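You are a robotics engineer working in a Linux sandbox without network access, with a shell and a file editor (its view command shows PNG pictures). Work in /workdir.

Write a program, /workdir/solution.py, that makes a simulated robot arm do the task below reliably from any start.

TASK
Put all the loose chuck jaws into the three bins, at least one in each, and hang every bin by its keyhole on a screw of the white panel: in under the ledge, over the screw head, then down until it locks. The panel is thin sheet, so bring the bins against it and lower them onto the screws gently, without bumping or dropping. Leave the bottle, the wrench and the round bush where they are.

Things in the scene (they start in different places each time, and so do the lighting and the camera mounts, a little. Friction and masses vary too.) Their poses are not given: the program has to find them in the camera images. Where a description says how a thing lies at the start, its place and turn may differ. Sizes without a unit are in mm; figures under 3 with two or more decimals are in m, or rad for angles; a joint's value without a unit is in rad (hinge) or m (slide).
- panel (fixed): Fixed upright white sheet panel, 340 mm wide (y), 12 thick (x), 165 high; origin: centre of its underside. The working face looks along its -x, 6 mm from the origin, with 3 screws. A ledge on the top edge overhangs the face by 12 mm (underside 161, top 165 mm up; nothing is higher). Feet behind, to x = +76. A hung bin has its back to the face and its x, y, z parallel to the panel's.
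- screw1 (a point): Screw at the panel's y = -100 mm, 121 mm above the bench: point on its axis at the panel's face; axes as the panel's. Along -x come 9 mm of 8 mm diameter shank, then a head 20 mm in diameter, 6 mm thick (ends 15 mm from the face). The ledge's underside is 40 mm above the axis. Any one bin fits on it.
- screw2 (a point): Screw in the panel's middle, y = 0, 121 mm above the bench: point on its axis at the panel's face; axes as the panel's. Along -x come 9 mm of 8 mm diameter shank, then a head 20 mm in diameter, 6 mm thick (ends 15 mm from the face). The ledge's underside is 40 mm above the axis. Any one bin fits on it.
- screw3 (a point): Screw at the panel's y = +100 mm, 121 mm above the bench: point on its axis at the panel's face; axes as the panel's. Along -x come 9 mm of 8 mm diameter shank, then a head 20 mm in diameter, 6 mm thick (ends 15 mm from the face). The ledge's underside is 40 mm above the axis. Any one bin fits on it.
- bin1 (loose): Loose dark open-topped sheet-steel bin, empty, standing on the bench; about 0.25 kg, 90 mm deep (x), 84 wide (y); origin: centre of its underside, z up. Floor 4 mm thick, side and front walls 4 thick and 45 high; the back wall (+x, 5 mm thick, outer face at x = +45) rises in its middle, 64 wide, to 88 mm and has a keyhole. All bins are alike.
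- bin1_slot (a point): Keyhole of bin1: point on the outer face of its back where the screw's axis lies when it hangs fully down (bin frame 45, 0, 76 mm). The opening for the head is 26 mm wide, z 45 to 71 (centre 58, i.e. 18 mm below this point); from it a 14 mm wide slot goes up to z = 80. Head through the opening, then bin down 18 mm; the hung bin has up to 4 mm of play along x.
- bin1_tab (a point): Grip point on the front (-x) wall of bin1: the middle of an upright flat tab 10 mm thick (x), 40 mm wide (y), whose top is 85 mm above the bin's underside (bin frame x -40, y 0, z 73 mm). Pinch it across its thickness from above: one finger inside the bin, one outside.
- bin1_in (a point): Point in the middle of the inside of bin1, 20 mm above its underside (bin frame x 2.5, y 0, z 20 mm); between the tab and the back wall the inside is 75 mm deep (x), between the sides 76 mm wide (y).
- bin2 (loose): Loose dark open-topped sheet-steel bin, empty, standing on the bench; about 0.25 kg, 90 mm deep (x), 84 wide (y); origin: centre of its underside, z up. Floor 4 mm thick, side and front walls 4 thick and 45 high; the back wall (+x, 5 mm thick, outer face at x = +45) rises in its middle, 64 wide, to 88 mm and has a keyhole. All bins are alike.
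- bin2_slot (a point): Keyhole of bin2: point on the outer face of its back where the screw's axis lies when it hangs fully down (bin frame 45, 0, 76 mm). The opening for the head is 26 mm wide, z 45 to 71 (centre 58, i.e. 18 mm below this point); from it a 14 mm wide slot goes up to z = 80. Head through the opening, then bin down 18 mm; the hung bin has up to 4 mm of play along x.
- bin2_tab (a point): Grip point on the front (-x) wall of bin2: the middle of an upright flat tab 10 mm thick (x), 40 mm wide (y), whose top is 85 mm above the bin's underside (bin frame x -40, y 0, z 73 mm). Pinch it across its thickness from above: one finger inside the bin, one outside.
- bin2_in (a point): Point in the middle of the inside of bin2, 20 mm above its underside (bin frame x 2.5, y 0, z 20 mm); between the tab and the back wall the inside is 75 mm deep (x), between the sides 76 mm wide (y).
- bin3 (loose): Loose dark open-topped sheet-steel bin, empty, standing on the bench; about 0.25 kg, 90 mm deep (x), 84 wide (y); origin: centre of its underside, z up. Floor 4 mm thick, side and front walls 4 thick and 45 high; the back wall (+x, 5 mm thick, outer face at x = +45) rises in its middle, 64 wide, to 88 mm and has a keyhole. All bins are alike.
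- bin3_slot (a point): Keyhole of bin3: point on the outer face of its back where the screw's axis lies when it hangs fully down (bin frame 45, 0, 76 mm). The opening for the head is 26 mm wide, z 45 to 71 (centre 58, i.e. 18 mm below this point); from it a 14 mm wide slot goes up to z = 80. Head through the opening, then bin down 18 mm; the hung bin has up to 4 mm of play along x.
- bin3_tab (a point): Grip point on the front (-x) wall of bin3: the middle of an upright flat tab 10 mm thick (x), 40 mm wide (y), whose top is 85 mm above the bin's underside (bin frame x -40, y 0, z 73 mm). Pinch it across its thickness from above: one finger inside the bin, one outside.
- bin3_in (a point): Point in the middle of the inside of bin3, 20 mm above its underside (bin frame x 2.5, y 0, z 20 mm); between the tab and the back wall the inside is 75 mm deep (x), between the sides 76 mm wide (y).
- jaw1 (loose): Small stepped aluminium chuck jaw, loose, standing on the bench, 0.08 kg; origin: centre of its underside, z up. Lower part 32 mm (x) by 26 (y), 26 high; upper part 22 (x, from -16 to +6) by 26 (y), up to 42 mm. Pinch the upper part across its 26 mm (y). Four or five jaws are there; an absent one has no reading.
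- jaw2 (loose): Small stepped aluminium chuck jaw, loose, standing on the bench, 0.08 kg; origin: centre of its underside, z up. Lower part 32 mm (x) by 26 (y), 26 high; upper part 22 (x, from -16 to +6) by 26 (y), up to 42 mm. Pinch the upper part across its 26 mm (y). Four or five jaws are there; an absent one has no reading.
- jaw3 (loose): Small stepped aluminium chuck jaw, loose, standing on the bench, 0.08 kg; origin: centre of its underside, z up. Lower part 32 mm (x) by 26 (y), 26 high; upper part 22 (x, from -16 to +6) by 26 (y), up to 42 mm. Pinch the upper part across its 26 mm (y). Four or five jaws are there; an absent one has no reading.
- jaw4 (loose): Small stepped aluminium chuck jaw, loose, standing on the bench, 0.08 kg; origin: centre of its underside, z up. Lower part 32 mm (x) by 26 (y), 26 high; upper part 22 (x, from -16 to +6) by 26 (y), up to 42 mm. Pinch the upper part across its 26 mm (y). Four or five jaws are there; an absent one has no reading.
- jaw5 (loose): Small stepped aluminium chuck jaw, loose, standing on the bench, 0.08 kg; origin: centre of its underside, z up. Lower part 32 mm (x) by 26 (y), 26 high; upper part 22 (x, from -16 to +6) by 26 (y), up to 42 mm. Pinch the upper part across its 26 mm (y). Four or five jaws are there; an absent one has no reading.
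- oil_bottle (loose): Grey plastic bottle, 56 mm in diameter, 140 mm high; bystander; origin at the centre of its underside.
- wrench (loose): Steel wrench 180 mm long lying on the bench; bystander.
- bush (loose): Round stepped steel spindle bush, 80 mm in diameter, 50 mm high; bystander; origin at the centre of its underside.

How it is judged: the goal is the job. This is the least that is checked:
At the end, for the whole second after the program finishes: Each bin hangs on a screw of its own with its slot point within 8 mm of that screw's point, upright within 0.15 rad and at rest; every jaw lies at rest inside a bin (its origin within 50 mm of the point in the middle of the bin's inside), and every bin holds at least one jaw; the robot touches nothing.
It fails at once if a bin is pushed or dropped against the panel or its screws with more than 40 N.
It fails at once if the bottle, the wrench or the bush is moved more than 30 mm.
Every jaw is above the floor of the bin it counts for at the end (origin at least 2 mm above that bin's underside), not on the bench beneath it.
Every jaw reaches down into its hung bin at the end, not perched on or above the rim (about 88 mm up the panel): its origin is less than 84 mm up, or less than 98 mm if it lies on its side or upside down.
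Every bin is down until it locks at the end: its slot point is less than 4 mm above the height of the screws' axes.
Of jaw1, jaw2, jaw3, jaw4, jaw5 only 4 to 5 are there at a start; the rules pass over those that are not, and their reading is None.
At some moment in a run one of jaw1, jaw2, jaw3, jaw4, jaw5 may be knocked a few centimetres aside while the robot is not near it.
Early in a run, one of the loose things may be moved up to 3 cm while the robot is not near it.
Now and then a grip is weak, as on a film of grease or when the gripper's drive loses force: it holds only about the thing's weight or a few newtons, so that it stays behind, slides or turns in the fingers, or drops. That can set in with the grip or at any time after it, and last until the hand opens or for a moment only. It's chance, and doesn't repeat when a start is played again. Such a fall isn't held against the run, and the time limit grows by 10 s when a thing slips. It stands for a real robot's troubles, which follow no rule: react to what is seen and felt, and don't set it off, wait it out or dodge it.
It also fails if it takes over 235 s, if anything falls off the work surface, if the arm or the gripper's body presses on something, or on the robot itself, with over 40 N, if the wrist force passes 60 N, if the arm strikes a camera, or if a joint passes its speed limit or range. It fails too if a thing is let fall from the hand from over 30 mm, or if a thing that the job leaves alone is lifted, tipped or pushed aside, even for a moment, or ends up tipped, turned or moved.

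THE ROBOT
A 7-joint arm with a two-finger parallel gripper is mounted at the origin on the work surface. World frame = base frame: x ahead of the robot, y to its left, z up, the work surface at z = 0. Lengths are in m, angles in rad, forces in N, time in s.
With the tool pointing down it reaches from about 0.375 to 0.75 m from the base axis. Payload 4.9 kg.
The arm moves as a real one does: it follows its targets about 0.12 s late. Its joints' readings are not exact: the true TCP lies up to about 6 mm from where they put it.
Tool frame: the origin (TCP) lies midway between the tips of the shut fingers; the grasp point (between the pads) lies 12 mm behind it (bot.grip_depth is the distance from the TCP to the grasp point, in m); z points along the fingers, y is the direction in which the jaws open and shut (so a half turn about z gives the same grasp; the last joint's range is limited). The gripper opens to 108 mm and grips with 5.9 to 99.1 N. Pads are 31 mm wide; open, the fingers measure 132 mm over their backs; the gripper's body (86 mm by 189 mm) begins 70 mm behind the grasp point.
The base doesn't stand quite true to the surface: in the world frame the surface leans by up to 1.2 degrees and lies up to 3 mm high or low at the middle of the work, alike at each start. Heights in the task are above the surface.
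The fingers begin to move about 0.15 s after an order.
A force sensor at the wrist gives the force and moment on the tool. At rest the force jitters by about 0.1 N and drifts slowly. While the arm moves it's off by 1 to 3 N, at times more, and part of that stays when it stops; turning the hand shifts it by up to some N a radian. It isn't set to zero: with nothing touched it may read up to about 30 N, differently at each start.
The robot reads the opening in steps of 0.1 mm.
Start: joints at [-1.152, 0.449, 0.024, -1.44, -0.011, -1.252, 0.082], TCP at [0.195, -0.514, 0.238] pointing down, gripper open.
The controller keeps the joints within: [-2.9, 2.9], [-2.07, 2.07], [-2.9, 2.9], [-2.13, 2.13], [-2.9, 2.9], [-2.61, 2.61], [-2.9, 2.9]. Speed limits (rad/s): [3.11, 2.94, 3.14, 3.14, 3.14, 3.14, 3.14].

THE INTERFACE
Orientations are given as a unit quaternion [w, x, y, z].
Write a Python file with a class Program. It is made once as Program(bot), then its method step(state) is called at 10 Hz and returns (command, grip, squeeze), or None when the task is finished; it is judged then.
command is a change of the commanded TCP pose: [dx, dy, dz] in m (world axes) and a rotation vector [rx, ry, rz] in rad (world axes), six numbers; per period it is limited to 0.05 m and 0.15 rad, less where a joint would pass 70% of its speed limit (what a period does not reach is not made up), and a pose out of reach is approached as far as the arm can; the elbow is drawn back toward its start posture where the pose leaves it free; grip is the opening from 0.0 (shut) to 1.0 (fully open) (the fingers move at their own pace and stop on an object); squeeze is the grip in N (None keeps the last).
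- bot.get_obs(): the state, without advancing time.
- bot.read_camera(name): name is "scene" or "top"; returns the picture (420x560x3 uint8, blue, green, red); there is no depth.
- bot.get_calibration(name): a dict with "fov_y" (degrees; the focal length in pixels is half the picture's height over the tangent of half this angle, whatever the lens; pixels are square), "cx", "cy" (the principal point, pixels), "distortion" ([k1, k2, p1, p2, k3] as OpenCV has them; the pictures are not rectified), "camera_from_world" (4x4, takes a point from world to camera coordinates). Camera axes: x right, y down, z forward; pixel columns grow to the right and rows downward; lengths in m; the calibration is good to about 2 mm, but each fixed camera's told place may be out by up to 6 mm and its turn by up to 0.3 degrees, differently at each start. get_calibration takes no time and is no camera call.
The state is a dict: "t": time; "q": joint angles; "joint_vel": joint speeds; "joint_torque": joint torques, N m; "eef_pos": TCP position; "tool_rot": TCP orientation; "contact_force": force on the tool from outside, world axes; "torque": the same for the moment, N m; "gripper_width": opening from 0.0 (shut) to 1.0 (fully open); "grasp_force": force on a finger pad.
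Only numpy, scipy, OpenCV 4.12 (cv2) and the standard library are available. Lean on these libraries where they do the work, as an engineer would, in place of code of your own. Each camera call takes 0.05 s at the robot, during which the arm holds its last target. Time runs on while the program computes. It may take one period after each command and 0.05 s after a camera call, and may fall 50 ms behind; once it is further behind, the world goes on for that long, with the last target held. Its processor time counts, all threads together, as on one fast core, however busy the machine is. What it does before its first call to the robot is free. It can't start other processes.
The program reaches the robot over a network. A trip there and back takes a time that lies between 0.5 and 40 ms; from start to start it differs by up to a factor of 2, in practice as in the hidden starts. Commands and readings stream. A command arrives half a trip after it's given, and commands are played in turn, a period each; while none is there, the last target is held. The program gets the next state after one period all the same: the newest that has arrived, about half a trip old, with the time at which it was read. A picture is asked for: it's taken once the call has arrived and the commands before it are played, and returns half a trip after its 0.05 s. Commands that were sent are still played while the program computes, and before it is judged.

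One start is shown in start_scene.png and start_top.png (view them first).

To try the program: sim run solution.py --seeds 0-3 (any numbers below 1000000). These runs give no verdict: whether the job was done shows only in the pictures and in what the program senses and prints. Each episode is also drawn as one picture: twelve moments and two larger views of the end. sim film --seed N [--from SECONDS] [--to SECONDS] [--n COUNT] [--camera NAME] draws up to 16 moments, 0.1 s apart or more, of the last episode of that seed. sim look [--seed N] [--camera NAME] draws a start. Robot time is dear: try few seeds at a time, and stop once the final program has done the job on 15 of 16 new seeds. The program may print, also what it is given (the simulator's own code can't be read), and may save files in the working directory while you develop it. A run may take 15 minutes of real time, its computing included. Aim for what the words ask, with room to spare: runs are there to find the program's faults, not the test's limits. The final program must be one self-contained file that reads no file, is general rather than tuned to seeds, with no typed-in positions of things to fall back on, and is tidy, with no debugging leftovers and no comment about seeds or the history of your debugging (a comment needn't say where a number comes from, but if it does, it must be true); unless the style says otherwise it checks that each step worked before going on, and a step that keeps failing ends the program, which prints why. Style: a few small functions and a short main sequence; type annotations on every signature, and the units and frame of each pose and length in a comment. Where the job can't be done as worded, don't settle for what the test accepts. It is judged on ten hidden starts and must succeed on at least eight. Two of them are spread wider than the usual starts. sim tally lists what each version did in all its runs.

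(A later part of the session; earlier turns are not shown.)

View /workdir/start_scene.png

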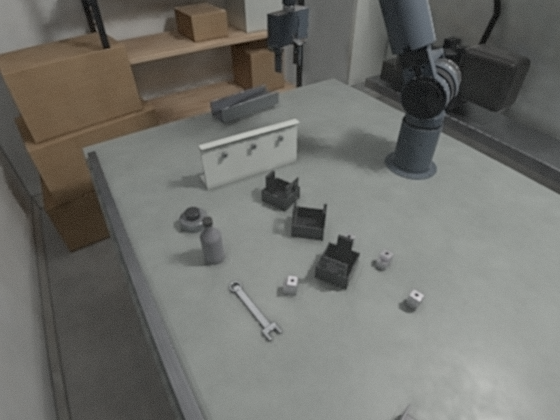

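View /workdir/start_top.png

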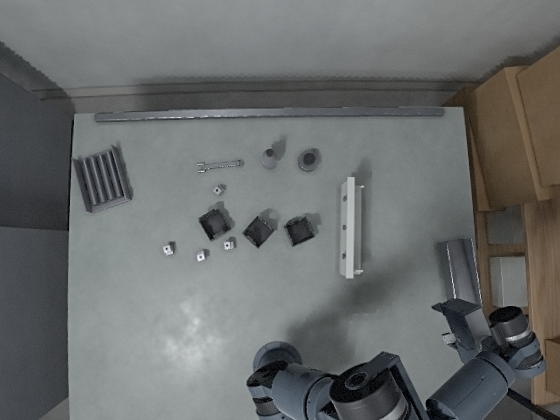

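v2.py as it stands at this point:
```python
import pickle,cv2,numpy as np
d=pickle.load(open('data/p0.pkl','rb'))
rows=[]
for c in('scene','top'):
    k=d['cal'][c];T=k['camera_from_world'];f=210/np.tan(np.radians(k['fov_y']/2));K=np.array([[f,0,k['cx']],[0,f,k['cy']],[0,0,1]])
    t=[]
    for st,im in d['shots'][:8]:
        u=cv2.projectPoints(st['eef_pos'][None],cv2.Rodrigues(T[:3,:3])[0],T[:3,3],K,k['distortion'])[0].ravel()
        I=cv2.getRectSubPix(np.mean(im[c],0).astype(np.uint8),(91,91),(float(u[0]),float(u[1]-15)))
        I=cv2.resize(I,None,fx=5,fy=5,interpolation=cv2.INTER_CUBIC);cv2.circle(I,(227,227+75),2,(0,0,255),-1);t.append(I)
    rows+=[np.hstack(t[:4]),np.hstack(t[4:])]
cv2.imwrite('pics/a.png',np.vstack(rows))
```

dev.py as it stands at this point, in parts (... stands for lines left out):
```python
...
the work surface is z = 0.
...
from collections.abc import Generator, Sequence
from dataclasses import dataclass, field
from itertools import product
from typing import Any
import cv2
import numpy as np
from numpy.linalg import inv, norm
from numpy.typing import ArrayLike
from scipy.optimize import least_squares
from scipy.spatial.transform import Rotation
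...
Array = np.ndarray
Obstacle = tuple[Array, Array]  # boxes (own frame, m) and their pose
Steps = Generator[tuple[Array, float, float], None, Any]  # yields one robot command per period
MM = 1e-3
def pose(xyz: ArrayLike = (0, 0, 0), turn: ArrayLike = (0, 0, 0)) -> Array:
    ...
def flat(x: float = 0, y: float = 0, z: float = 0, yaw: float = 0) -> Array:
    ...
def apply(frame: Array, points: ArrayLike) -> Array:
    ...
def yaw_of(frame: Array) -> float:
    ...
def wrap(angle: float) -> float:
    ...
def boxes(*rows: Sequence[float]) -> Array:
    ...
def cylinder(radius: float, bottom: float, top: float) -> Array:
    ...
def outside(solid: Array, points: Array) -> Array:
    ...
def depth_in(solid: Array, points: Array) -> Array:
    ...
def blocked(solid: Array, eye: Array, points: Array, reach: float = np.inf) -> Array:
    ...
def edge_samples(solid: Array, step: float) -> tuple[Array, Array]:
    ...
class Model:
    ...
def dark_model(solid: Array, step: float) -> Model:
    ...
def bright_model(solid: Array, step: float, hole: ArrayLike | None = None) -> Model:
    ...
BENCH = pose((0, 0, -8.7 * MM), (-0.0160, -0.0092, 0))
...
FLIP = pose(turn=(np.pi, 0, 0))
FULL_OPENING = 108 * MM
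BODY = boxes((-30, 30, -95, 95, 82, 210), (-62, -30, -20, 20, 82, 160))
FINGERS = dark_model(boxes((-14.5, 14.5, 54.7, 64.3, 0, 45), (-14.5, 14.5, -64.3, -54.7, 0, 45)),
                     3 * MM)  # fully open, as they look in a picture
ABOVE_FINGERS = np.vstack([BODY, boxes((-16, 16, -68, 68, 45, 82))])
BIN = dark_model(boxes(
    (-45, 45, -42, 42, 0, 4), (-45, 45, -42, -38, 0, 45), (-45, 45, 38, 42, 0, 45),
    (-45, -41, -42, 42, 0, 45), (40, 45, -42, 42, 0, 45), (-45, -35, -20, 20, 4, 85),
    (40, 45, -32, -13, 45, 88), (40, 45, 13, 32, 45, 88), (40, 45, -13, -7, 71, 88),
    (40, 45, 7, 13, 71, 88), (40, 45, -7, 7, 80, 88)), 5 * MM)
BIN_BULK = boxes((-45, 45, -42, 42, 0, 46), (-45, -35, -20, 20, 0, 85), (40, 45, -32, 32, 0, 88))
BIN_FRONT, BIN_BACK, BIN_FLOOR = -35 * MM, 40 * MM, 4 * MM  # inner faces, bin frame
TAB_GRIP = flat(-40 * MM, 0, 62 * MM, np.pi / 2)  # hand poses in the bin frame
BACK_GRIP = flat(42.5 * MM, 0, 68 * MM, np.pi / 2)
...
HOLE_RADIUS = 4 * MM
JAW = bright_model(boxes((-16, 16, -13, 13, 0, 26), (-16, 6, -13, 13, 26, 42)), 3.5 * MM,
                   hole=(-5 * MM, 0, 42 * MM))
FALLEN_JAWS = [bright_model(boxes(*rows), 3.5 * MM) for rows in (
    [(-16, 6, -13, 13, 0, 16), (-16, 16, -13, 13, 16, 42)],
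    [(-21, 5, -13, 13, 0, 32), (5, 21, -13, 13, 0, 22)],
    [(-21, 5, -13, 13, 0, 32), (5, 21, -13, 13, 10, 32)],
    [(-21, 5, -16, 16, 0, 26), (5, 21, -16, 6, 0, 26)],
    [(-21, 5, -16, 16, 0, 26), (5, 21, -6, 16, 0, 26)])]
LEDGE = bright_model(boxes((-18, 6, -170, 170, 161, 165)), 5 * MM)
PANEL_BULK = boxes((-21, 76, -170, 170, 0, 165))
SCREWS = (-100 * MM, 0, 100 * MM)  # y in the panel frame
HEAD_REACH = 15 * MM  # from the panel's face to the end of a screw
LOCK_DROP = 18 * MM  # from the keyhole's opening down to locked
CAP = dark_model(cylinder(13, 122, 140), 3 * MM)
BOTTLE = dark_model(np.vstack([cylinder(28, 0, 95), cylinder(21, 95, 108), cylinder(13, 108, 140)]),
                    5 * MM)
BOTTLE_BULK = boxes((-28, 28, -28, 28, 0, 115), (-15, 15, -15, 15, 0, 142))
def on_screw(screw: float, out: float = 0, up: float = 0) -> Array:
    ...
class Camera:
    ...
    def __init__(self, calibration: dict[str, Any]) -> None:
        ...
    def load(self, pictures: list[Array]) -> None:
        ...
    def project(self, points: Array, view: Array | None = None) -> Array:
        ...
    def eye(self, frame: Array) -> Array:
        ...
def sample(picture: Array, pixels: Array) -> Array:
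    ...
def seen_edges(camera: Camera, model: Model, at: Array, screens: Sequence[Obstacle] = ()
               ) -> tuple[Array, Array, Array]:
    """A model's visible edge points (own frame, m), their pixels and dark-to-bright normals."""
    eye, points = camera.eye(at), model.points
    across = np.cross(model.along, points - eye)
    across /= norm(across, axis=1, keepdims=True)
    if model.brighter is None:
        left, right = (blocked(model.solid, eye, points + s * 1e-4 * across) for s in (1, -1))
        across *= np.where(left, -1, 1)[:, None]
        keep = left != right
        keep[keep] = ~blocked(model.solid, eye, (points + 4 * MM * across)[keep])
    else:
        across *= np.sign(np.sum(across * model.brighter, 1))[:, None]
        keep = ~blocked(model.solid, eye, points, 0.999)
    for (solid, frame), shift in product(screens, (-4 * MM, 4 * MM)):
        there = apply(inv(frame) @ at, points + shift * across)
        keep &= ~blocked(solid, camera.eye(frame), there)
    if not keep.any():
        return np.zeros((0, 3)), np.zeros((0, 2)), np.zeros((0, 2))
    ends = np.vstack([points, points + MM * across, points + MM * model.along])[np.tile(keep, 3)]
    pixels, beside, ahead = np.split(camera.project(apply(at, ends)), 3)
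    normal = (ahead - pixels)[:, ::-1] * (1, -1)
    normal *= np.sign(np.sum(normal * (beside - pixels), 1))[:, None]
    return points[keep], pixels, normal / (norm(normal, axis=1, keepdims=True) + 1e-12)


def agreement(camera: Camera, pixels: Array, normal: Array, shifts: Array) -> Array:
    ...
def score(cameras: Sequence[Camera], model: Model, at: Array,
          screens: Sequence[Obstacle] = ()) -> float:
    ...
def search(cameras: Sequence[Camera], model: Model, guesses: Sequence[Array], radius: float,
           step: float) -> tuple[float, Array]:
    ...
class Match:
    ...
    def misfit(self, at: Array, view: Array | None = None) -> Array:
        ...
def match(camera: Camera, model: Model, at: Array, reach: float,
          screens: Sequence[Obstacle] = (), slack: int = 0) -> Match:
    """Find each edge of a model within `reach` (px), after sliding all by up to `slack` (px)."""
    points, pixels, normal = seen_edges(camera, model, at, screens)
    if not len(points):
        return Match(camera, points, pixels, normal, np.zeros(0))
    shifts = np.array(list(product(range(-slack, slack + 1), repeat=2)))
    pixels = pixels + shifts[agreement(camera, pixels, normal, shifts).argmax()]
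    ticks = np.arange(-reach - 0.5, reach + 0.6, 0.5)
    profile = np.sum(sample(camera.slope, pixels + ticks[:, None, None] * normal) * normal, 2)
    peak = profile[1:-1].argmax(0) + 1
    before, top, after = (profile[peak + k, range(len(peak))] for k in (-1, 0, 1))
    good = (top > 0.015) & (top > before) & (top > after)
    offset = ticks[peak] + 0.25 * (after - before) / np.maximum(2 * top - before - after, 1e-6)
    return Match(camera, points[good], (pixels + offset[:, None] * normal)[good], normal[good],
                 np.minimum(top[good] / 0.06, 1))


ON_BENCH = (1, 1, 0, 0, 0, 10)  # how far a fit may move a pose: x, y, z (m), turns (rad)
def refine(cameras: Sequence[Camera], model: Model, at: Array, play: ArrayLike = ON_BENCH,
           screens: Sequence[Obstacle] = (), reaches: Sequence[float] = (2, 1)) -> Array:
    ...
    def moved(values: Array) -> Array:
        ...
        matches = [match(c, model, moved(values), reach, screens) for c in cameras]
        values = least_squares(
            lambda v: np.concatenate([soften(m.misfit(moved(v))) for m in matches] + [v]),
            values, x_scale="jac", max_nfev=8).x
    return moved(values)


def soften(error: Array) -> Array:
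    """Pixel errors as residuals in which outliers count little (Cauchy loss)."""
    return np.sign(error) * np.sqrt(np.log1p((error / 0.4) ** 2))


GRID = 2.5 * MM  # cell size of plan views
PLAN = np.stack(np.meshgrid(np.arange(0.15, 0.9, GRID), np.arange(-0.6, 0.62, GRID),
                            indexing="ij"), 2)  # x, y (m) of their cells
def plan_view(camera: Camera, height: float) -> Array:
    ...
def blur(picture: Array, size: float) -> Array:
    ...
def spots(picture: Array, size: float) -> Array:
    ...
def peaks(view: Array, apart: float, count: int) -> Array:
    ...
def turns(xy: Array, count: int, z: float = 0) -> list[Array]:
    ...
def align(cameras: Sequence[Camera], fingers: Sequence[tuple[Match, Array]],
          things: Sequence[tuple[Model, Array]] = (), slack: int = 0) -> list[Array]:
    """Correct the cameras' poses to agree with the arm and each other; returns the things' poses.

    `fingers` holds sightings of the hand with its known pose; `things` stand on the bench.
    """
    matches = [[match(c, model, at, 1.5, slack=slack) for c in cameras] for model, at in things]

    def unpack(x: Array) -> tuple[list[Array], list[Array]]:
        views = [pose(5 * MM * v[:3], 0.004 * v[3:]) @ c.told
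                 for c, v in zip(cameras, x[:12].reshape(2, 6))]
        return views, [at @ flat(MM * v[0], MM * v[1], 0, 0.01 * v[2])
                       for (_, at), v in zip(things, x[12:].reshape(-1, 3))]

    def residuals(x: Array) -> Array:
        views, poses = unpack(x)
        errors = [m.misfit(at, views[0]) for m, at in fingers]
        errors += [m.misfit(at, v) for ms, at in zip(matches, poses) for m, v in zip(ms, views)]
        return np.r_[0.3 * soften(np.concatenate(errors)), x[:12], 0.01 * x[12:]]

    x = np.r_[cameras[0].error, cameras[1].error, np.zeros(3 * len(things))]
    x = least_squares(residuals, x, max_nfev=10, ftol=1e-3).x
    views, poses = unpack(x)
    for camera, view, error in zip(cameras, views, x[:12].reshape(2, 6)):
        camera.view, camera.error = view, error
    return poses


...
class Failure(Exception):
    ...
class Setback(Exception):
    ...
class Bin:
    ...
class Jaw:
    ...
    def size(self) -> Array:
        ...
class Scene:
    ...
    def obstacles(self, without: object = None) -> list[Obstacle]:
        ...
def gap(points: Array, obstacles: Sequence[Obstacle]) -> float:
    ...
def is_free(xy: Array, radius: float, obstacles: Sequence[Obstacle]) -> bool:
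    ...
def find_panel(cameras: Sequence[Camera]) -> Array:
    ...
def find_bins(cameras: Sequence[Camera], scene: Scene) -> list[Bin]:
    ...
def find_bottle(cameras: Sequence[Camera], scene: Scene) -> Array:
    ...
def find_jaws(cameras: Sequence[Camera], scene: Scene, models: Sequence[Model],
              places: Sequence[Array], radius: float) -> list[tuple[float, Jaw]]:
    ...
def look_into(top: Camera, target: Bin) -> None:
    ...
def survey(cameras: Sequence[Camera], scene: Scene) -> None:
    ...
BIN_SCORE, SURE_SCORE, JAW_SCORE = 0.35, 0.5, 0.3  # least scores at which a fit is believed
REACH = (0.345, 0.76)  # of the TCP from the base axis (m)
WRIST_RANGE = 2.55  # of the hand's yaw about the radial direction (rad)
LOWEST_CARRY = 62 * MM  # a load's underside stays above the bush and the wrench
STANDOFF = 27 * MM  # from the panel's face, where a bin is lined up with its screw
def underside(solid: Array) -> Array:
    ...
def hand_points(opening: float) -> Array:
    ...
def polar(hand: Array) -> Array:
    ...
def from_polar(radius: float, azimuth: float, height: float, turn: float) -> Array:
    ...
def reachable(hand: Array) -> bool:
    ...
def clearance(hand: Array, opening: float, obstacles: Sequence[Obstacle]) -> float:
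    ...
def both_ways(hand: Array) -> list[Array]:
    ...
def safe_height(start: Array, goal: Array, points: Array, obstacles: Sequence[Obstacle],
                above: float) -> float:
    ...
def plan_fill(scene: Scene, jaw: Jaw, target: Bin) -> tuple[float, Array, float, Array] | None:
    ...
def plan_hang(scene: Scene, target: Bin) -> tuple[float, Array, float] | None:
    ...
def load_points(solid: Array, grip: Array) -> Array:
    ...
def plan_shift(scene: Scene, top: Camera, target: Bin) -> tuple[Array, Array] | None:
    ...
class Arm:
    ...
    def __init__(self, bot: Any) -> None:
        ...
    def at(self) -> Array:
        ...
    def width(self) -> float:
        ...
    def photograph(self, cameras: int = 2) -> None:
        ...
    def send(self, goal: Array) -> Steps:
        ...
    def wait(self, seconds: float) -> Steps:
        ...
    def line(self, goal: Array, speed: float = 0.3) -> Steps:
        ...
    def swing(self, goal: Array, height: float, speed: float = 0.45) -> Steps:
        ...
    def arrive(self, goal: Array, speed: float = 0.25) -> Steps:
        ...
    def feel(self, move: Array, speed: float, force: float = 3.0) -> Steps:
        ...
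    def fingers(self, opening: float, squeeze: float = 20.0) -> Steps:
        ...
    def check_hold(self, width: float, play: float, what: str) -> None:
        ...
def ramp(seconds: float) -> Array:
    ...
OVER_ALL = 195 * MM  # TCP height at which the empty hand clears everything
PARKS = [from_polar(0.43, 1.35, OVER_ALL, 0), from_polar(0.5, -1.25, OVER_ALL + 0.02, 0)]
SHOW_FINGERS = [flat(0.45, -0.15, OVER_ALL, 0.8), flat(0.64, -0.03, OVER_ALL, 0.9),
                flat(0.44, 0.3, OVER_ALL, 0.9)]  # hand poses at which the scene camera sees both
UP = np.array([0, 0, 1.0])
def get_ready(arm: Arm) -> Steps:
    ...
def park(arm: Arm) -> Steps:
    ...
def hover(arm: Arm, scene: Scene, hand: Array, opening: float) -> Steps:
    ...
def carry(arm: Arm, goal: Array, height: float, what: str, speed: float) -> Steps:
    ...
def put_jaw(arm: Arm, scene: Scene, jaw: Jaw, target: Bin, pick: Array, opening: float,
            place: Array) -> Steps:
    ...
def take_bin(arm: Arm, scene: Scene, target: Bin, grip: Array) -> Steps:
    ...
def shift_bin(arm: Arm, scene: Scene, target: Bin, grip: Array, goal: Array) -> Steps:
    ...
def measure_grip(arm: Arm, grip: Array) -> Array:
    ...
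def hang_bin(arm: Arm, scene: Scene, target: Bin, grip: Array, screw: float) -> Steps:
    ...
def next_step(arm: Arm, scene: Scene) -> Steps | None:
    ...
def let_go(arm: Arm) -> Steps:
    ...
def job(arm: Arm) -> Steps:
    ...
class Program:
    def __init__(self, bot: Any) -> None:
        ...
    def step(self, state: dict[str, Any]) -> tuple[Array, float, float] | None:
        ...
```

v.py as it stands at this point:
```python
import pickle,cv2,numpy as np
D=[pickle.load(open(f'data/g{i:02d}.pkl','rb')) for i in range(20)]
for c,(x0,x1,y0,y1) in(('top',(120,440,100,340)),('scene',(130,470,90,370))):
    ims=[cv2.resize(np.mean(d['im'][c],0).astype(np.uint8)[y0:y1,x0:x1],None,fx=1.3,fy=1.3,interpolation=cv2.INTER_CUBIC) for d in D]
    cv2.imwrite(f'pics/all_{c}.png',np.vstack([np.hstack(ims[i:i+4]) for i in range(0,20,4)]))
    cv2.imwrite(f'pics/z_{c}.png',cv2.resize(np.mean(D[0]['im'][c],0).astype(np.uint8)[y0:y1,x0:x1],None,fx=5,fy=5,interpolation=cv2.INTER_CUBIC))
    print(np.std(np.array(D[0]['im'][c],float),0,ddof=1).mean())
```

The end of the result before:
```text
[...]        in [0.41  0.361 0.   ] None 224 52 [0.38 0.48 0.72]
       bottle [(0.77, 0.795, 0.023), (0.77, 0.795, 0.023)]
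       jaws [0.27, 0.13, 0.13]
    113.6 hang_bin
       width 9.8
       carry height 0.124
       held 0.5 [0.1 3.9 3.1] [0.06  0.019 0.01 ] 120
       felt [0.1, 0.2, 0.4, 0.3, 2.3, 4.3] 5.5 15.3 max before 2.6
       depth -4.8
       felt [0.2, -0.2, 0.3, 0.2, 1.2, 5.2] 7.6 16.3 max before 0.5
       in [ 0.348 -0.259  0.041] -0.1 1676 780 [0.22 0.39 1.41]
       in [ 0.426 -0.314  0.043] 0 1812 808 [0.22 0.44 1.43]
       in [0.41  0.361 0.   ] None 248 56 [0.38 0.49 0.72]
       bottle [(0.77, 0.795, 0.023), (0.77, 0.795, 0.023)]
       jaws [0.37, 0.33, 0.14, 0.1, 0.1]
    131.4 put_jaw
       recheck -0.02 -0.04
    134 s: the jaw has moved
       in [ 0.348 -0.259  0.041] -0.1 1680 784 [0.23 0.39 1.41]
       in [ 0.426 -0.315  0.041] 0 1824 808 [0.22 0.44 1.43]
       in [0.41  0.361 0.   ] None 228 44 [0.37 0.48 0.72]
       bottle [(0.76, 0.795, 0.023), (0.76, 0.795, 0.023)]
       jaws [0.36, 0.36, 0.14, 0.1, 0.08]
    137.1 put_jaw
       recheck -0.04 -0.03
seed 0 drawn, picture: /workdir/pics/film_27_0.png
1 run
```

```bash
cd /workdir; cat > rv.py <<'E'
import pickle,sys,cv2,numpy as np
import dev
from dev import *
def shots(n,d='runs'):
    S=[];f=open(f'{d}/r{n:03d}.pkl','rb')
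    try:
        while 1: S.append(pickle.load(f))
    except Exception: return S
def cams(s):
    out=[]
    for d in s['cams']:
        c=Camera.__new__(Camera);c.__dict__.update(d);c.error=np.zeros(6);c.load([np.repeat(d['light'].astype(np.float32)[...,None],3,2)]);out.append(c)
    return out
def crop(c,p,r,z,items=()):
    u=c.project(np.array(p,float))[0].round().astype(int)
    I=cv2.getRectSubPix(c.light*150,(2*r+1,2*r+1),(float(u[0]),float(u[1]))).clip(0,255).astype(np.uint8)
    I=cv2.cvtColor(cv2.resize(I,None,fx=z,fy=z,interpolation=cv2.INTER_CUBIC),cv2.COLOR_GRAY2BGR)
    for m,at,*s in items:
        for v in seen_edges(c,m,at,*s)[1]: cv2.circle(I,((v-u+r+.5)*z-.5).round().astype(int),1,(0,0,255),-1)
    return I
def grid(ims,n,name='pics/a.png'):
    ims=list(ims)
    while len(ims)%n: ims.append(ims[0]*0)
    cv2.imwrite(name,np.vstack([np.hstack(ims[i:i+n]) for i in range(0,len(ims),n)]))
E
python3 - <<'E'
from rv import *
S=shots(0);print([(i,round(s['t']),s['n']) for i,s in enumerate(S)])
ims=[]
for s in S:
    if s['n']==1 and s['w']<.012:
        c=cams(s)[0]; 
        best=max(both_ways(TAB_GRIP),key=lambda g:score([c],BIN,s['at']@inv(g)))
        ims+=[crop(c,s['at'][:3,3],42,6,[(BIN,s['at']@inv(best))])]
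C=cams([s for s in S if s['n']==2 and s['t']<99][-1]);ims+=[crop(c,[.52,.03,.03],42,6) for c in C]
C=cams([s for s in S if s['n']==2][-1]);ims+=[crop(c,[.42,-.31,.08],42,6) for c in C]
grid(ims,3)
E
```

View /workdir/pics/a.png

View /workdir/pics/film_27_0.png

```text
[(0, 2, 1), (1, 3, 1), (2, 5, 1), (3, 7, 2), (4, 13, 1), (5, 24, 2), (6, 29, 1), (7, 39, 2), (8, 43, 1), (9, 53, 2), (10, 56, 1), (11, 66, 2), (12, 82, 2), (13, 96, 2), (14, 103, 1), (15, 113, 2), (16, 121, 1), (17, 131, 2), (18, 134, 1), (19, 137, 2), (20, 139, 1)]
```

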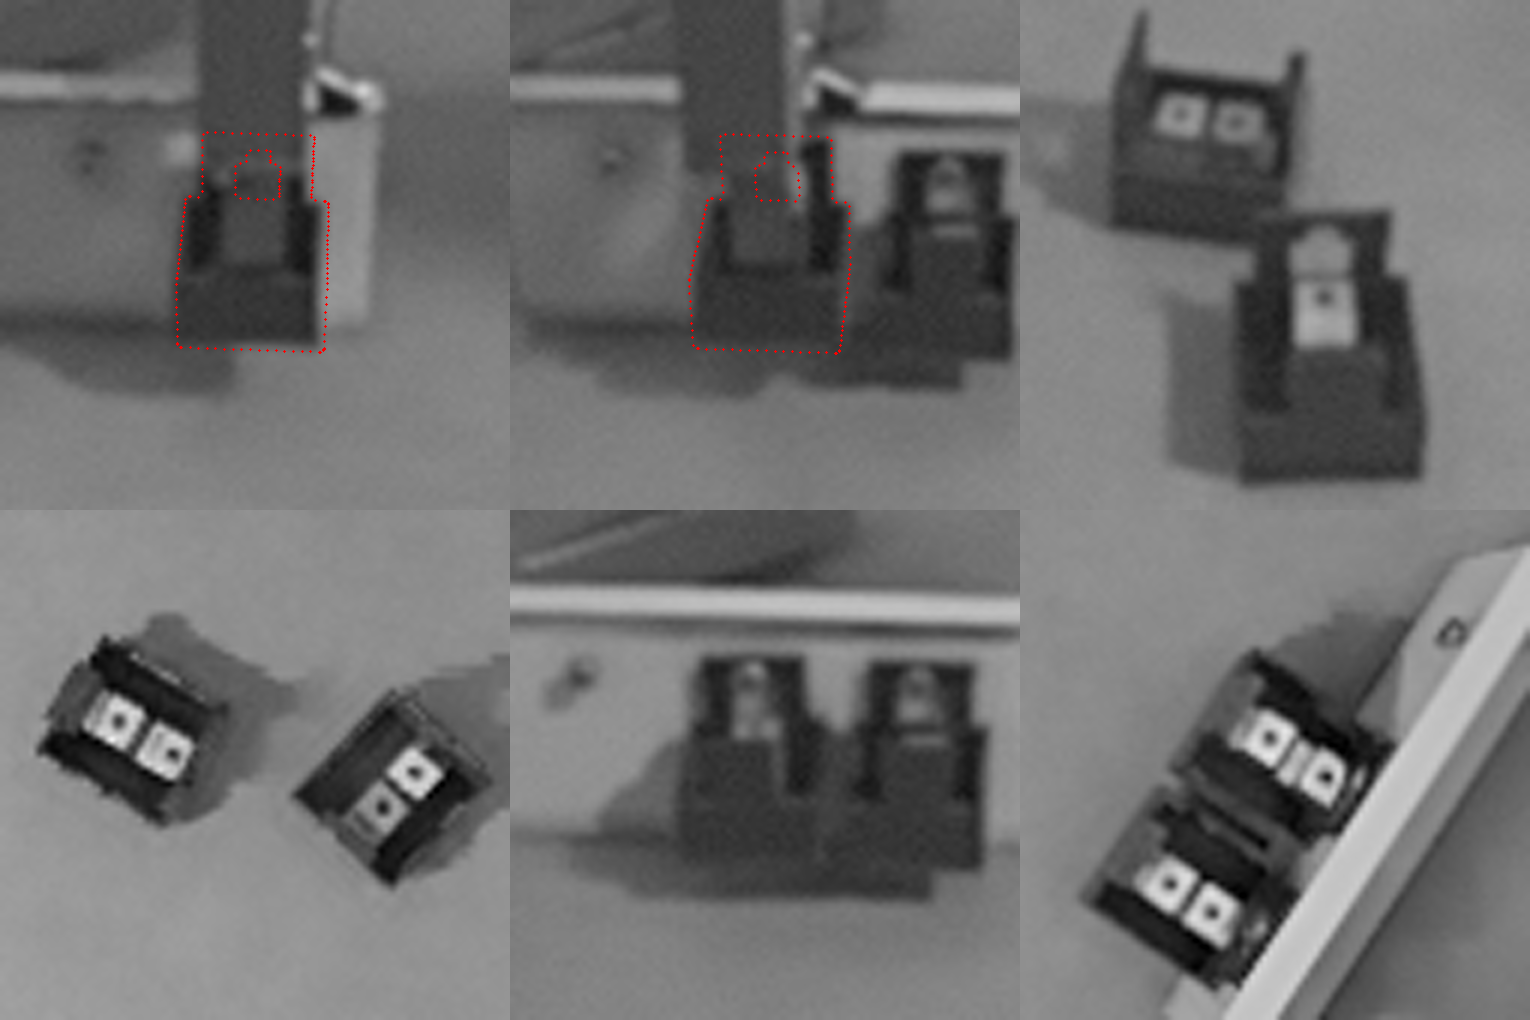

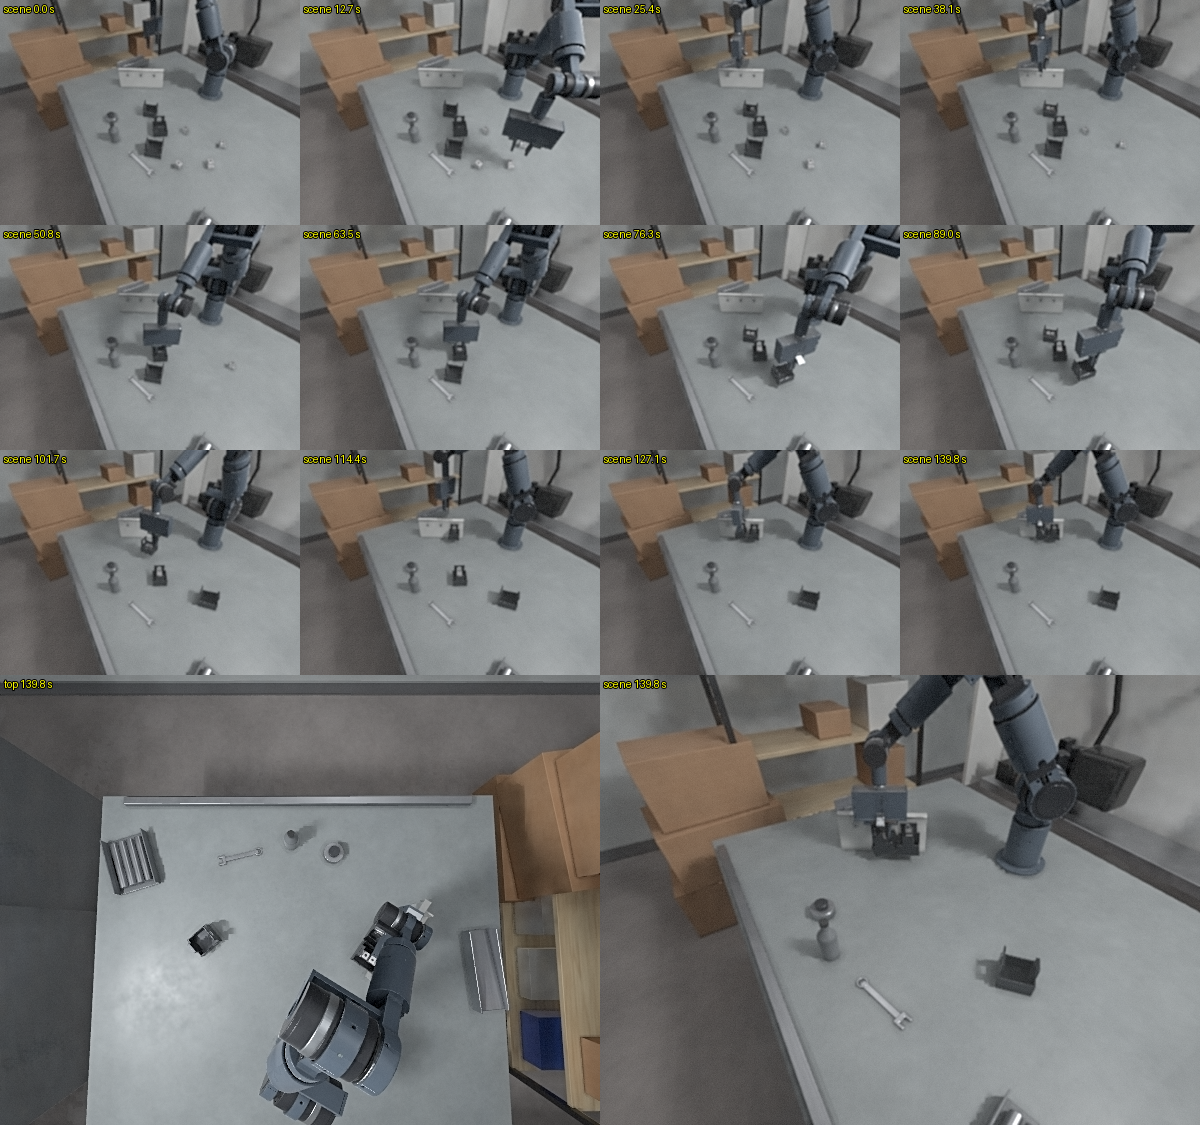

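```bash
cd /workdir; python3 - <<'E'
s=open('dev.py').read()
s=s.replace('''def soften(error: Array) -> Array:
    """Pixel errors as residuals in which outliers count little (Cauchy loss)."""
    return np.sign(error) * np.sqrt(np.log1p((error / 0.4) ** 2))''','''def soften(error: Array, scale: float = 0.5) -> Array:
    """Pixel errors as residuals in which those beyond `scale` (px) count little (Cauchy loss)."""
    return np.sign(error) * np.sqrt(np.log1p((error / scale) ** 2)) * scale / 0.4''')
s=s.replace('def residuals(x: Array) -> Array:','def residuals(x: Array, scale: float) -> Array:').replace('soften(np.concatenate(errors)), x[:12]','soften(np.concatenate(errors), scale), x[:12]')
s=s.replace('''    x = least_squares(residuals, x, max_nfev=10, ftol=1e-3).x
''','''    for scale in (10, 0.5):
        x = least_squares(residuals, x, args=(scale,), method="lm", ftol=1e-3).x
''')
open('dev.py','w').write(s)
E
cat > t5.py <<'E'
from rv import *
import time,sys
S=shots(int(sys.argv[1]))
C=cams(S[3])
for c in C: c.view=c.told
F=[]
for s in S[:3]:
    c=cams(s)[0];c.view=c.told;F.append((match(c,FINGERS,s['at'],1.5,[(ABOVE_FINGERS,s['at'])],8),s['at']))
def rep(): print(round(time.process_time(),2),[c.error.round(1) for c in C],[(len(m.points),np.median(abs(m.misfit(at,C[0].view))).round(2).item(),np.median(m.misfit(at,C[0].view)).round(2).item()) for m,at in F])
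rep();align(C,F);rep()
sc=Scene(*align(C,F,[(LEDGE,find_panel(C))],slack=6));rep()
sc.bins=find_bins(C,sc);rep()
sc.panel=align(C,F,[(LEDGE,sc.panel)]+[(BIN,b.at) for b in sc.bins],slack=2)[0];rep()
survey(C,sc);rep()
T=[(LEDGE,sc.panel)]+[(BIN,b.at) for b in sc.bins]+[(j.model,j.at) for j in sc.jaws]
P=align(C,F,T);rep();print(P[0][:2,3])
for (m,_),at in zip(T,P):
    print(at[:2,3].round(4),[((refine([c],m,at)-at)[:2,3]*1e3).round(1) for c in C],[np.median(match(c,m,at,1.5).misfit(at)).round(2) for c in C],[round(score([c],m,at),2) for c in C])
ims=[]
for s in S[:3]:
    c=cams(s)[0];c.view=C[0].view;ims.append(crop(c,s['at'][:3,3],42,6,[(FINGERS,s['at'])]))
for s in S[3:]:
    if s['n']==1 and s['w']<.012 or s['n']==2:
        K=cams(s)
        for k,c in zip(K,C):k.view=c.view
        if s['n']==2: print(s['t'],[[round(score([k],BIN,refine(K,BIN,at)),2) for k in K] for at in P[1:4]]);continue
        best=max(both_ways(TAB_GRIP),key=lambda g:score(K,BIN,s['at']@inv(g)))
        class A: at=s['at'];cameras=K;photograph=lambda n:0
        g=measure_grip(A,best);ims.append(crop(K[0],s['at'][:3,3],42,6,[(BIN,s['at']@inv(g))]))
ims+=[crop(C[0],apply(P[0],[0,y,.12]),42,6,[(LEDGE,P[0])]) for y in(-.1,.1)]+[crop(C[1],apply(P[0],[0,0,.12]),42,6,[(LEDGE,P[0])])]
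grid(ims,4)
E
python3 t5.py 0
```

View /workdir/pics/a.png

```text
1.0 [array([0., 0., 0., 0., 0., 0.]), array([0., 0., 0., 0., 0., 0.])] [(73, 0.49, 0.49), (66, 0.7, 0.59), (64, 0.46, 0.43)]
1.02 [array([ 0.2, -1.1, -1.2,  0.6, -0.1, -0.2]), array([0., 0., 0., 0., 0., 0.])] [(73, 0.24, 0.19), (66, 0.19, 0.07), (64, 0.17, 0.13)]
1.37 [array([ 0.1, -1.1, -1.2,  0.5,  0. , -0.4]), array([ 0.9, -0.2, -0.3,  0.2,  0.8, -0.1])] [(73, 0.24, 0.19), (66, 0.2, 0.13), (64, 0.19, 0.15)]
   bin 0.56 [0.656 0.219]
   bin 0.54 [ 0.506 -0.05 ]
   bin 0.52 [0.55  0.117]
   bin 0.29 [ 0.761 -0.133]
   bin 0.26 [0.686 0.586]
   bin 0.23 [0.807 0.007]
3.05 [array([ 0.1, -1.1, -1.2,  0.5,  0. , -0.4]), array([ 0.9, -0.2, -0.3,  0.2,  0.8, -0.1])] [(73, 0.24, 0.19), (66, 0.2, 0.13), (64, 0.19, 0.15)]
3.2 [array([ 0.1, -1. , -0.5,  0. ,  0.1, -0.9]), array([-0.1, -0.9, -0.3,  0.8,  0. , -0.7])] [(73, 0.37, 0.37), (66, 0.35, 0.14), (64, 0.25, 0.19)]
   bin 0.7 [0.65  0.209]
   bin 0.28 [ 0.753 -0.144]
   bin 0.25 [0.684 0.583]
   bin 0.2 [0.809 0.005]
   in [ 0.506 -0.053  0.   ] None 0 0 [0.32 0.35 0.5 ]
   in [0.545 0.109 0.   ] None 0 0 [0.31 0.4  0.51]
   in [0.65  0.209 0.   ] None 0 0 [0.26 0.32 0.42]
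   bottle [(0.35, 0.341, 0.326), (0.79, 0.795, 0.027)]
   jaws [0.69, 0.68, 0.56, 0.51, 0.1]
4.71 [array([ 0.1, -1. , -0.5,  0. ,  0.1, -0.9]), array([-0.1, -0.9, -0.3,  0.8,  0. , -0.7])] [(73, 0.37, 0.37), (66, 0.35, 0.14), (64, 0.25, 0.19)]
5.03 [array([ 0.3, -0.9, -0.3,  0. , -0.1, -0.8]), array([-0.2, -0.9, -0.4,  1. , -0.1, -0.8])] [(73, 0.38, 0.38), (66, 0.36, 0.14), (64, 0.39, 0.3)]
[ 0.40233613 -0.35560839]
[ 0.4023 -0.3556] [array([1.8, 1.5]), array([-0.3,  0.1])] [np.float64(0.36), np.float64(0.03)] [0.81, 0.81]
[ 0.5052 -0.0539] [array([-0.6,  0.5]), array([ 0.9, -0.6])] [np.float64(0.33), np.float64(0.17)] [0.63, 0.69]
[0.5431 0.1076] [array([-0.4, -0.4]), array([0.3, 0.6])] [np.float64(0.36), np.float64(0.0)] [0.66, 0.57]
[0.6497 0.208 ] [array([ 0.2, -0.5]), array([-0.1,  0.5])] [np.float64(0.33), np.float64(0.15)] [0.7, 0.72]
[0.5957 0.3472] [array([-0.1, -0.4]), array([0.2, 0.1])] [np.float64(-0.01), np.float64(-0.01)] [0.69, 0.72]
[0.464  0.4271] [array([0.1, 0. ]), array([-0.3, -0.3])] [np.float64(0.16), np.float64(0.11)] [0.59, 0.79]
[0.3153 0.3836] [array([0.3, 0.2]), array([-0. , -0.3])] [np.float64(0.13), np.float64(0.21)] [0.4, 0.77]
[0.4199 0.2003] [array([1.5, 1.5]), array([-0.1, -0.3])] [np.float64(0.09), np.float64(-0.04)] [0.26, 0.76]
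6.5833 [[0.63, 0.69], [0.66, 0.57], [0.7, 0.72]]
23.7917 [[0.62, 0.68], [0.66, 0.57], [0.7, 0.72]]
39.0583 [[0.62, 0.68], [0.66, 0.56], [0.7, 0.72]]
53.225 [[0.62, 0.69], [0.66, 0.58], [0.7, 0.72]]
66.3 [[0.63, 0.69], [0.65, 0.53], [0.71, 0.72]]
82.2667 [[0.63, 0.68], [0.65, 0.53], [-0.05, -0.01]]
95.5167 [[0.63, 0.69], [0.64, 0.53], [-0.01, -0.01]]
   held 0.68 [ 0.3  3.2 -0. ] [-0.007  0.047 -0.001] 121
113.2 [[0.02, -0.01], [0.69, 0.52], [0.0, -0.0]]
   held 0.51 [0.2 3.6 1.7] [0.077 0.017 0.018] 123
130.9417 [[0.01, 0.02], [0.02, -0.02], [-0.01, -0.0]]
136.625 [[-0.01, 0.01], [0.0, -0.01], [0.02, 0.01]]
```

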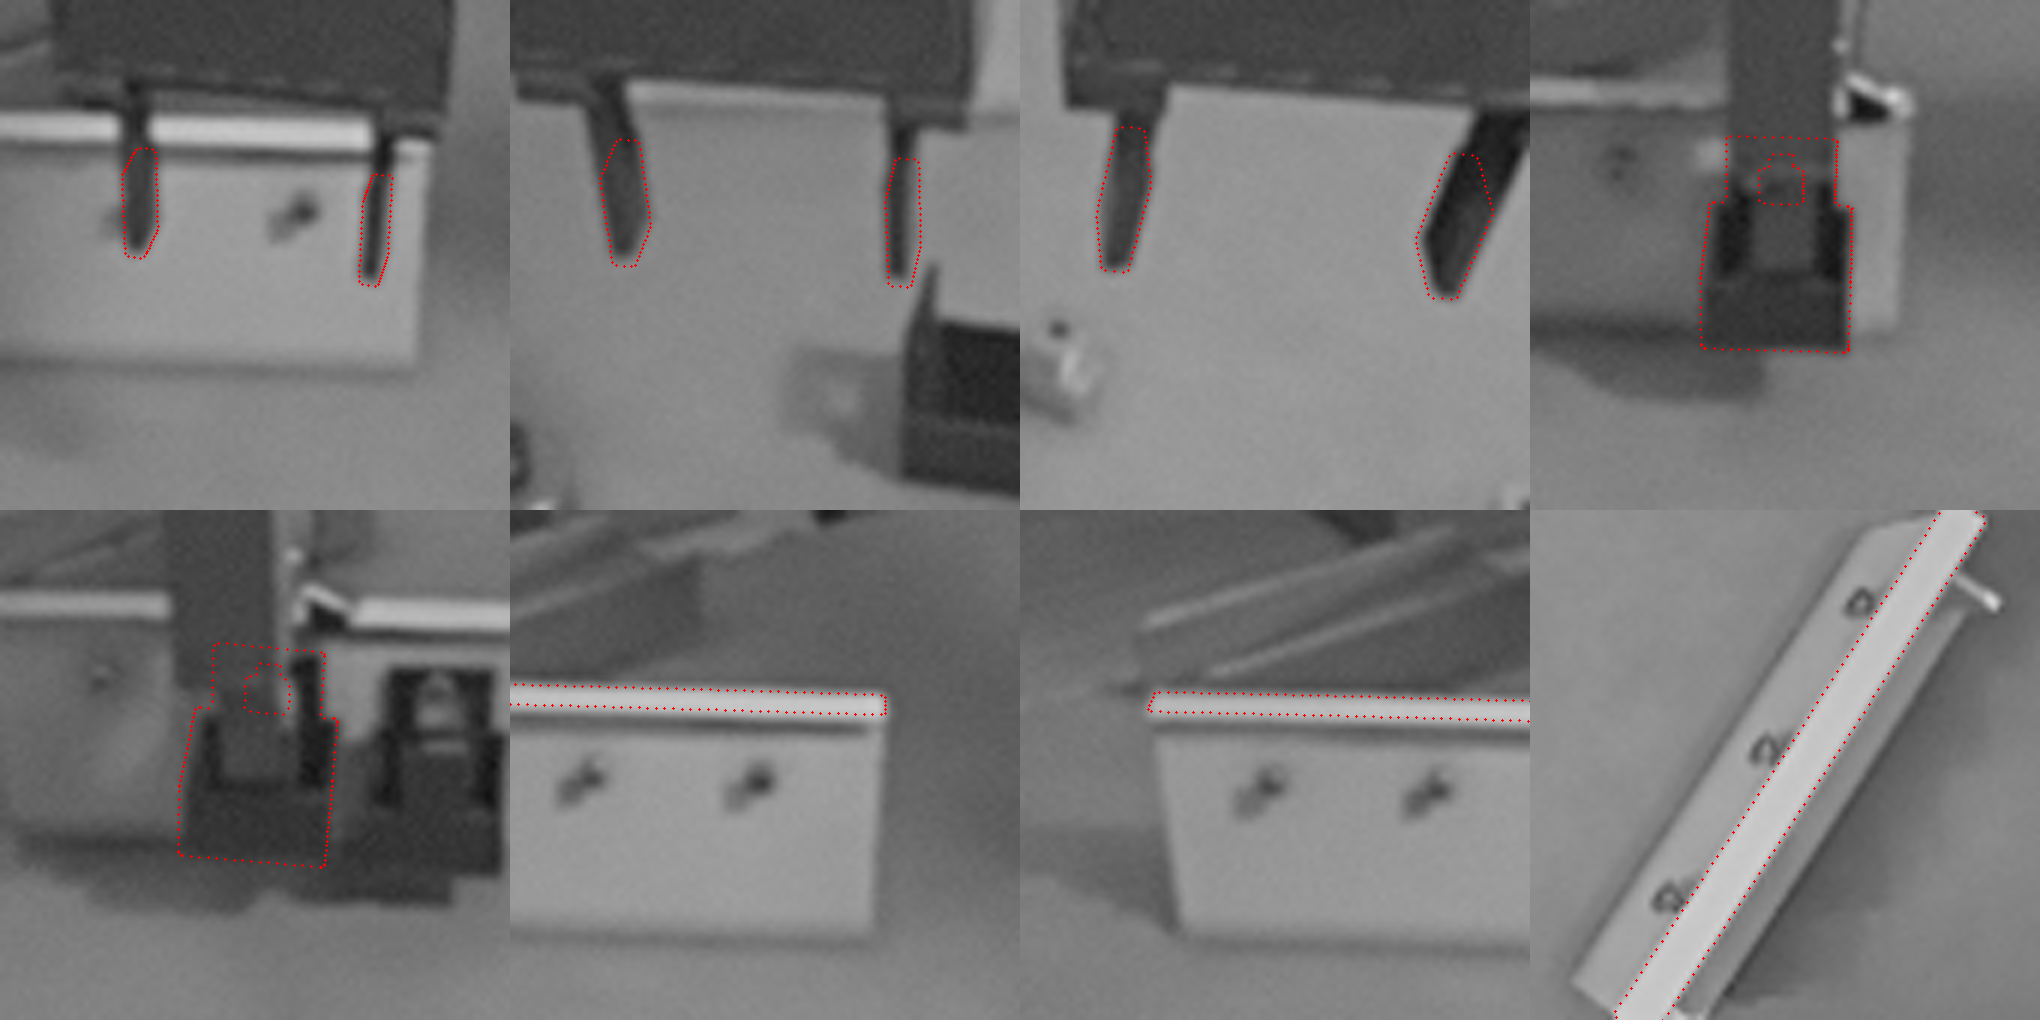

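```bash
cd /workdir; python3 - <<'E'
s=open('dev.py').read()
s=s.replace('''    profile = np.sum(sample(camera.slope, pixels + ticks[:, None, None] * normal) * normal, 2)
''','''    across = pixels + ticks[:, None, None] * normal
    light = sample(camera.light, across) + 0.01
    # The lens blurs linear light, so an edge lies where that, not the grey value, is steepest.
    profile = np.sum(sample(camera.slope, across) * normal, 2) * (light / light.max(0)) ** 1.2
''')
s=s.replace('''        keep = ~blocked(model.solid, eye, points, 0.999)
''','''        keep = ~blocked(model.solid, eye, points, 0.999)
        if model is LEDGE:  # seen from the front, its thin side cannot be told from its top
            keep &= (model.brighter[:, 0] < 0.5) | (eye[0] > -0.6 * eye[2])
''')
s=s.replace('top > 0.015','top > 0.012').replace('top[good] / 0.06','top[good] / 0.04')
open('dev.py','w').write(s)
E
cat > t6.py <<'E'
from rv import *
import io,contextlib
from multiprocessing import Pool
def f(i):
  with contextlib.redirect_stdout(io.StringIO()):
    d=pickle.load(open(f'data/g{i:02d}.pkl','rb'))
    C=[Camera(d['cal'][c]) for c in('scene','top')]
    for c,n in zip(C,('scene','top')): c.load(d['im'][n][:2])
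    sc=Scene(*align(C,[],[(LEDGE,find_panel(C))],slack=6))
    try:
        dev.BIN_SCORE=.25
        sc.bins=find_bins(C,sc)
        sc.panel=align(C,[],[(LEDGE,sc.panel)]+[(BIN,b.at) for b in sc.bins],slack=2)[0]
        sc.bins=[];survey(C,sc)
    except Exception as e: return str(e)
    T=[(LEDGE,sc.panel)]+[(BIN,b.at) for b in sc.bins]+[(j.model,j.at) for j in sc.jaws]
    P=align(C,[],T)
    bias=[[np.median(match(c,m,at,1.5).misfit(at)) for c in C] for (m,_),at in zip(T,P)]
    sc_=[round(score(C,m,at),2) for (m,_),at in zip(T,P)]
    dif=[(inv(at)@(refine(C[:1],m,at)-refine(C[1:],m,at)))[:2,3] for (m,_),at in zip(T[:1],P)]
    for c in C:c.view=c.told
    Z=[]
    for (m,_),at in zip(T,P):
        M=[match(c,m,at,1.5,slack=5) for c in C]
        x=least_squares(lambda x:soften(np.concatenate([k.misfit(pose(x*MM)@at) for k in M]),2),np.zeros(3)).x
        Z.append([*at[:2,3],x[2],m is LEDGE,m is BIN])
  print(i,sc_,(dif[0]*1e3).round(1))
  return np.array(Z),np.r_[bias[0],np.mean(bias[1:4],0),np.mean(bias[4:],0)],np.r_[C[0].error,C[1].error]
R=Pool(4).map(f,range(20));print([r for r in R if isinstance(r,str)]);R=[r for r in R if not isinstance(r,str)]
Z=np.vstack([r[0] for r in R]);print(np.linalg.lstsq(np.c_[np.ones(len(Z)),Z[:,0]-.5,Z[:,1]],Z[:,2])[0],Z[Z[:,3]>0,2].mean(),Z[Z[:,4]>0,2].mean(),Z[Z[:,3:].sum(1)==0,2].mean(),np.std([r[0][:,2].mean() for r in R]))
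print(np.mean([r[1] for r in R],0).round(2));print(np.mean([r[2] for r in R],0).round(2),np.std([r[2] for r in R],0).round(2))
E
OMP_NUM_THREADS=1 OPENBLAS_NUM_THREADS=1 python3 - <<'E'
s=open('dev.py').read()
s=s.replace('soften(np.concatenate(errors), scale)','soften(np.concatenate(errors), scale)')
exec(open('t6.py').read())
E
```

```text
6 [0.77, 0.65, 0.57, 0.59, 0.68, 0.63, 0.62, 0.52, 0.43] [ 0.3 -0.1]
7 [0.65, 0.63, 0.61, 0.57, 0.75, 0.74, 0.68, 0.66, 0.63] [1.  0.1]
12 [0.71, 0.69, 0.67, 0.57, 0.74, 0.73, 0.72, 0.6, 0.3] [ 0.2 -0.3]
13 [0.75, 0.68, 0.66, 0.58, 0.74, 0.69, 0.68, 0.44, 0.34] [ 0.8 -0.8]
2 [0.76, 0.77, 0.74, 0.72, 0.68, 0.68, 0.56, 0.54, 0.39] [0.9 1. ]
3 [0.79, 0.62, 0.6, 0.57, 0.69, 0.67, 0.63, 0.5] [0.6 1.3]
14 [0.77, 0.62, 0.59, 0.44, 0.65, 0.66, 0.56, 0.56, 0.44] [ 0.6 -1.1]
15 [0.78, 0.62, 0.61, 0.55, 0.74, 0.73, 0.62, 0.59] [-0.1 -1. ]
0 [0.82, 0.71, 0.67, 0.61, 0.7, 0.7, 0.6, 0.45] [-0.2  0.2]
1 [0.74, 0.69, 0.65, 0.52, 0.72, 0.69, 0.68, 0.66, 0.54] [-0.   1.3]
10 [0.79, 0.65, 0.64, 0.64, 0.62, 0.58, 0.57, 0.53] [0.2 1.9]
11 [0.61, 0.71, 0.69, 0.54, 0.72, 0.66, 0.66, 0.5] [ 0.5 -1.9]
16 [0.77, 0.67, 0.65, 0.61, 0.77, 0.75, 0.69, 0.69, 0.6] [0.6 0.8]
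17 [0.34, 0.74, 0.73, 0.62, 0.66, 0.58, 0.54, 0.3] [ 7.  -9.3]
4 [0.77, 0.65, 0.65, 0.54, 0.7, 0.7, 0.7, 0.63] [0.2 0.3]
5 [0.78, 0.64, 0.63, 0.61, 0.76, 0.7, 0.71, 0.72] [0.6 1.5]
8 [0.62, 0.69, 0.64, 0.63, 0.71, 0.68, 0.68, 0.67] [-0.1 -0.9]
9 [0.77, 0.71, 0.64, 0.63, 0.67, 0.61, 0.59, 0.48, 0.41] [0.3 0.4]
18 [0.79, 0.67, 0.63, 0.63, 0.72, 0.64, 0.63, 0.47, 0.48] [0.3 0.5]
19 [0.71, 0.67, 0.62, 0.59, 0.72, 0.71, 0.71, 0.7, 0.68] [ 0.6 -0.2]
[]
[-0.2262598   9.72438524  0.20158059] 0.6194452859428484 0.005751648814241135 -0.06417695810438497 4.528572930581822
[ 0.07 -0.14  0.02 -0.12 -0.04 -0.21]
[ 0.08  0.1   0.07  0.11 -0.19  0.1   0.05 -0.08 -0.31  0.09 -0.04  0.13] [0.3  0.5  0.37 0.52 0.39 0.38 0.34 0.37 0.33 0.32 0.3  0.27]
```

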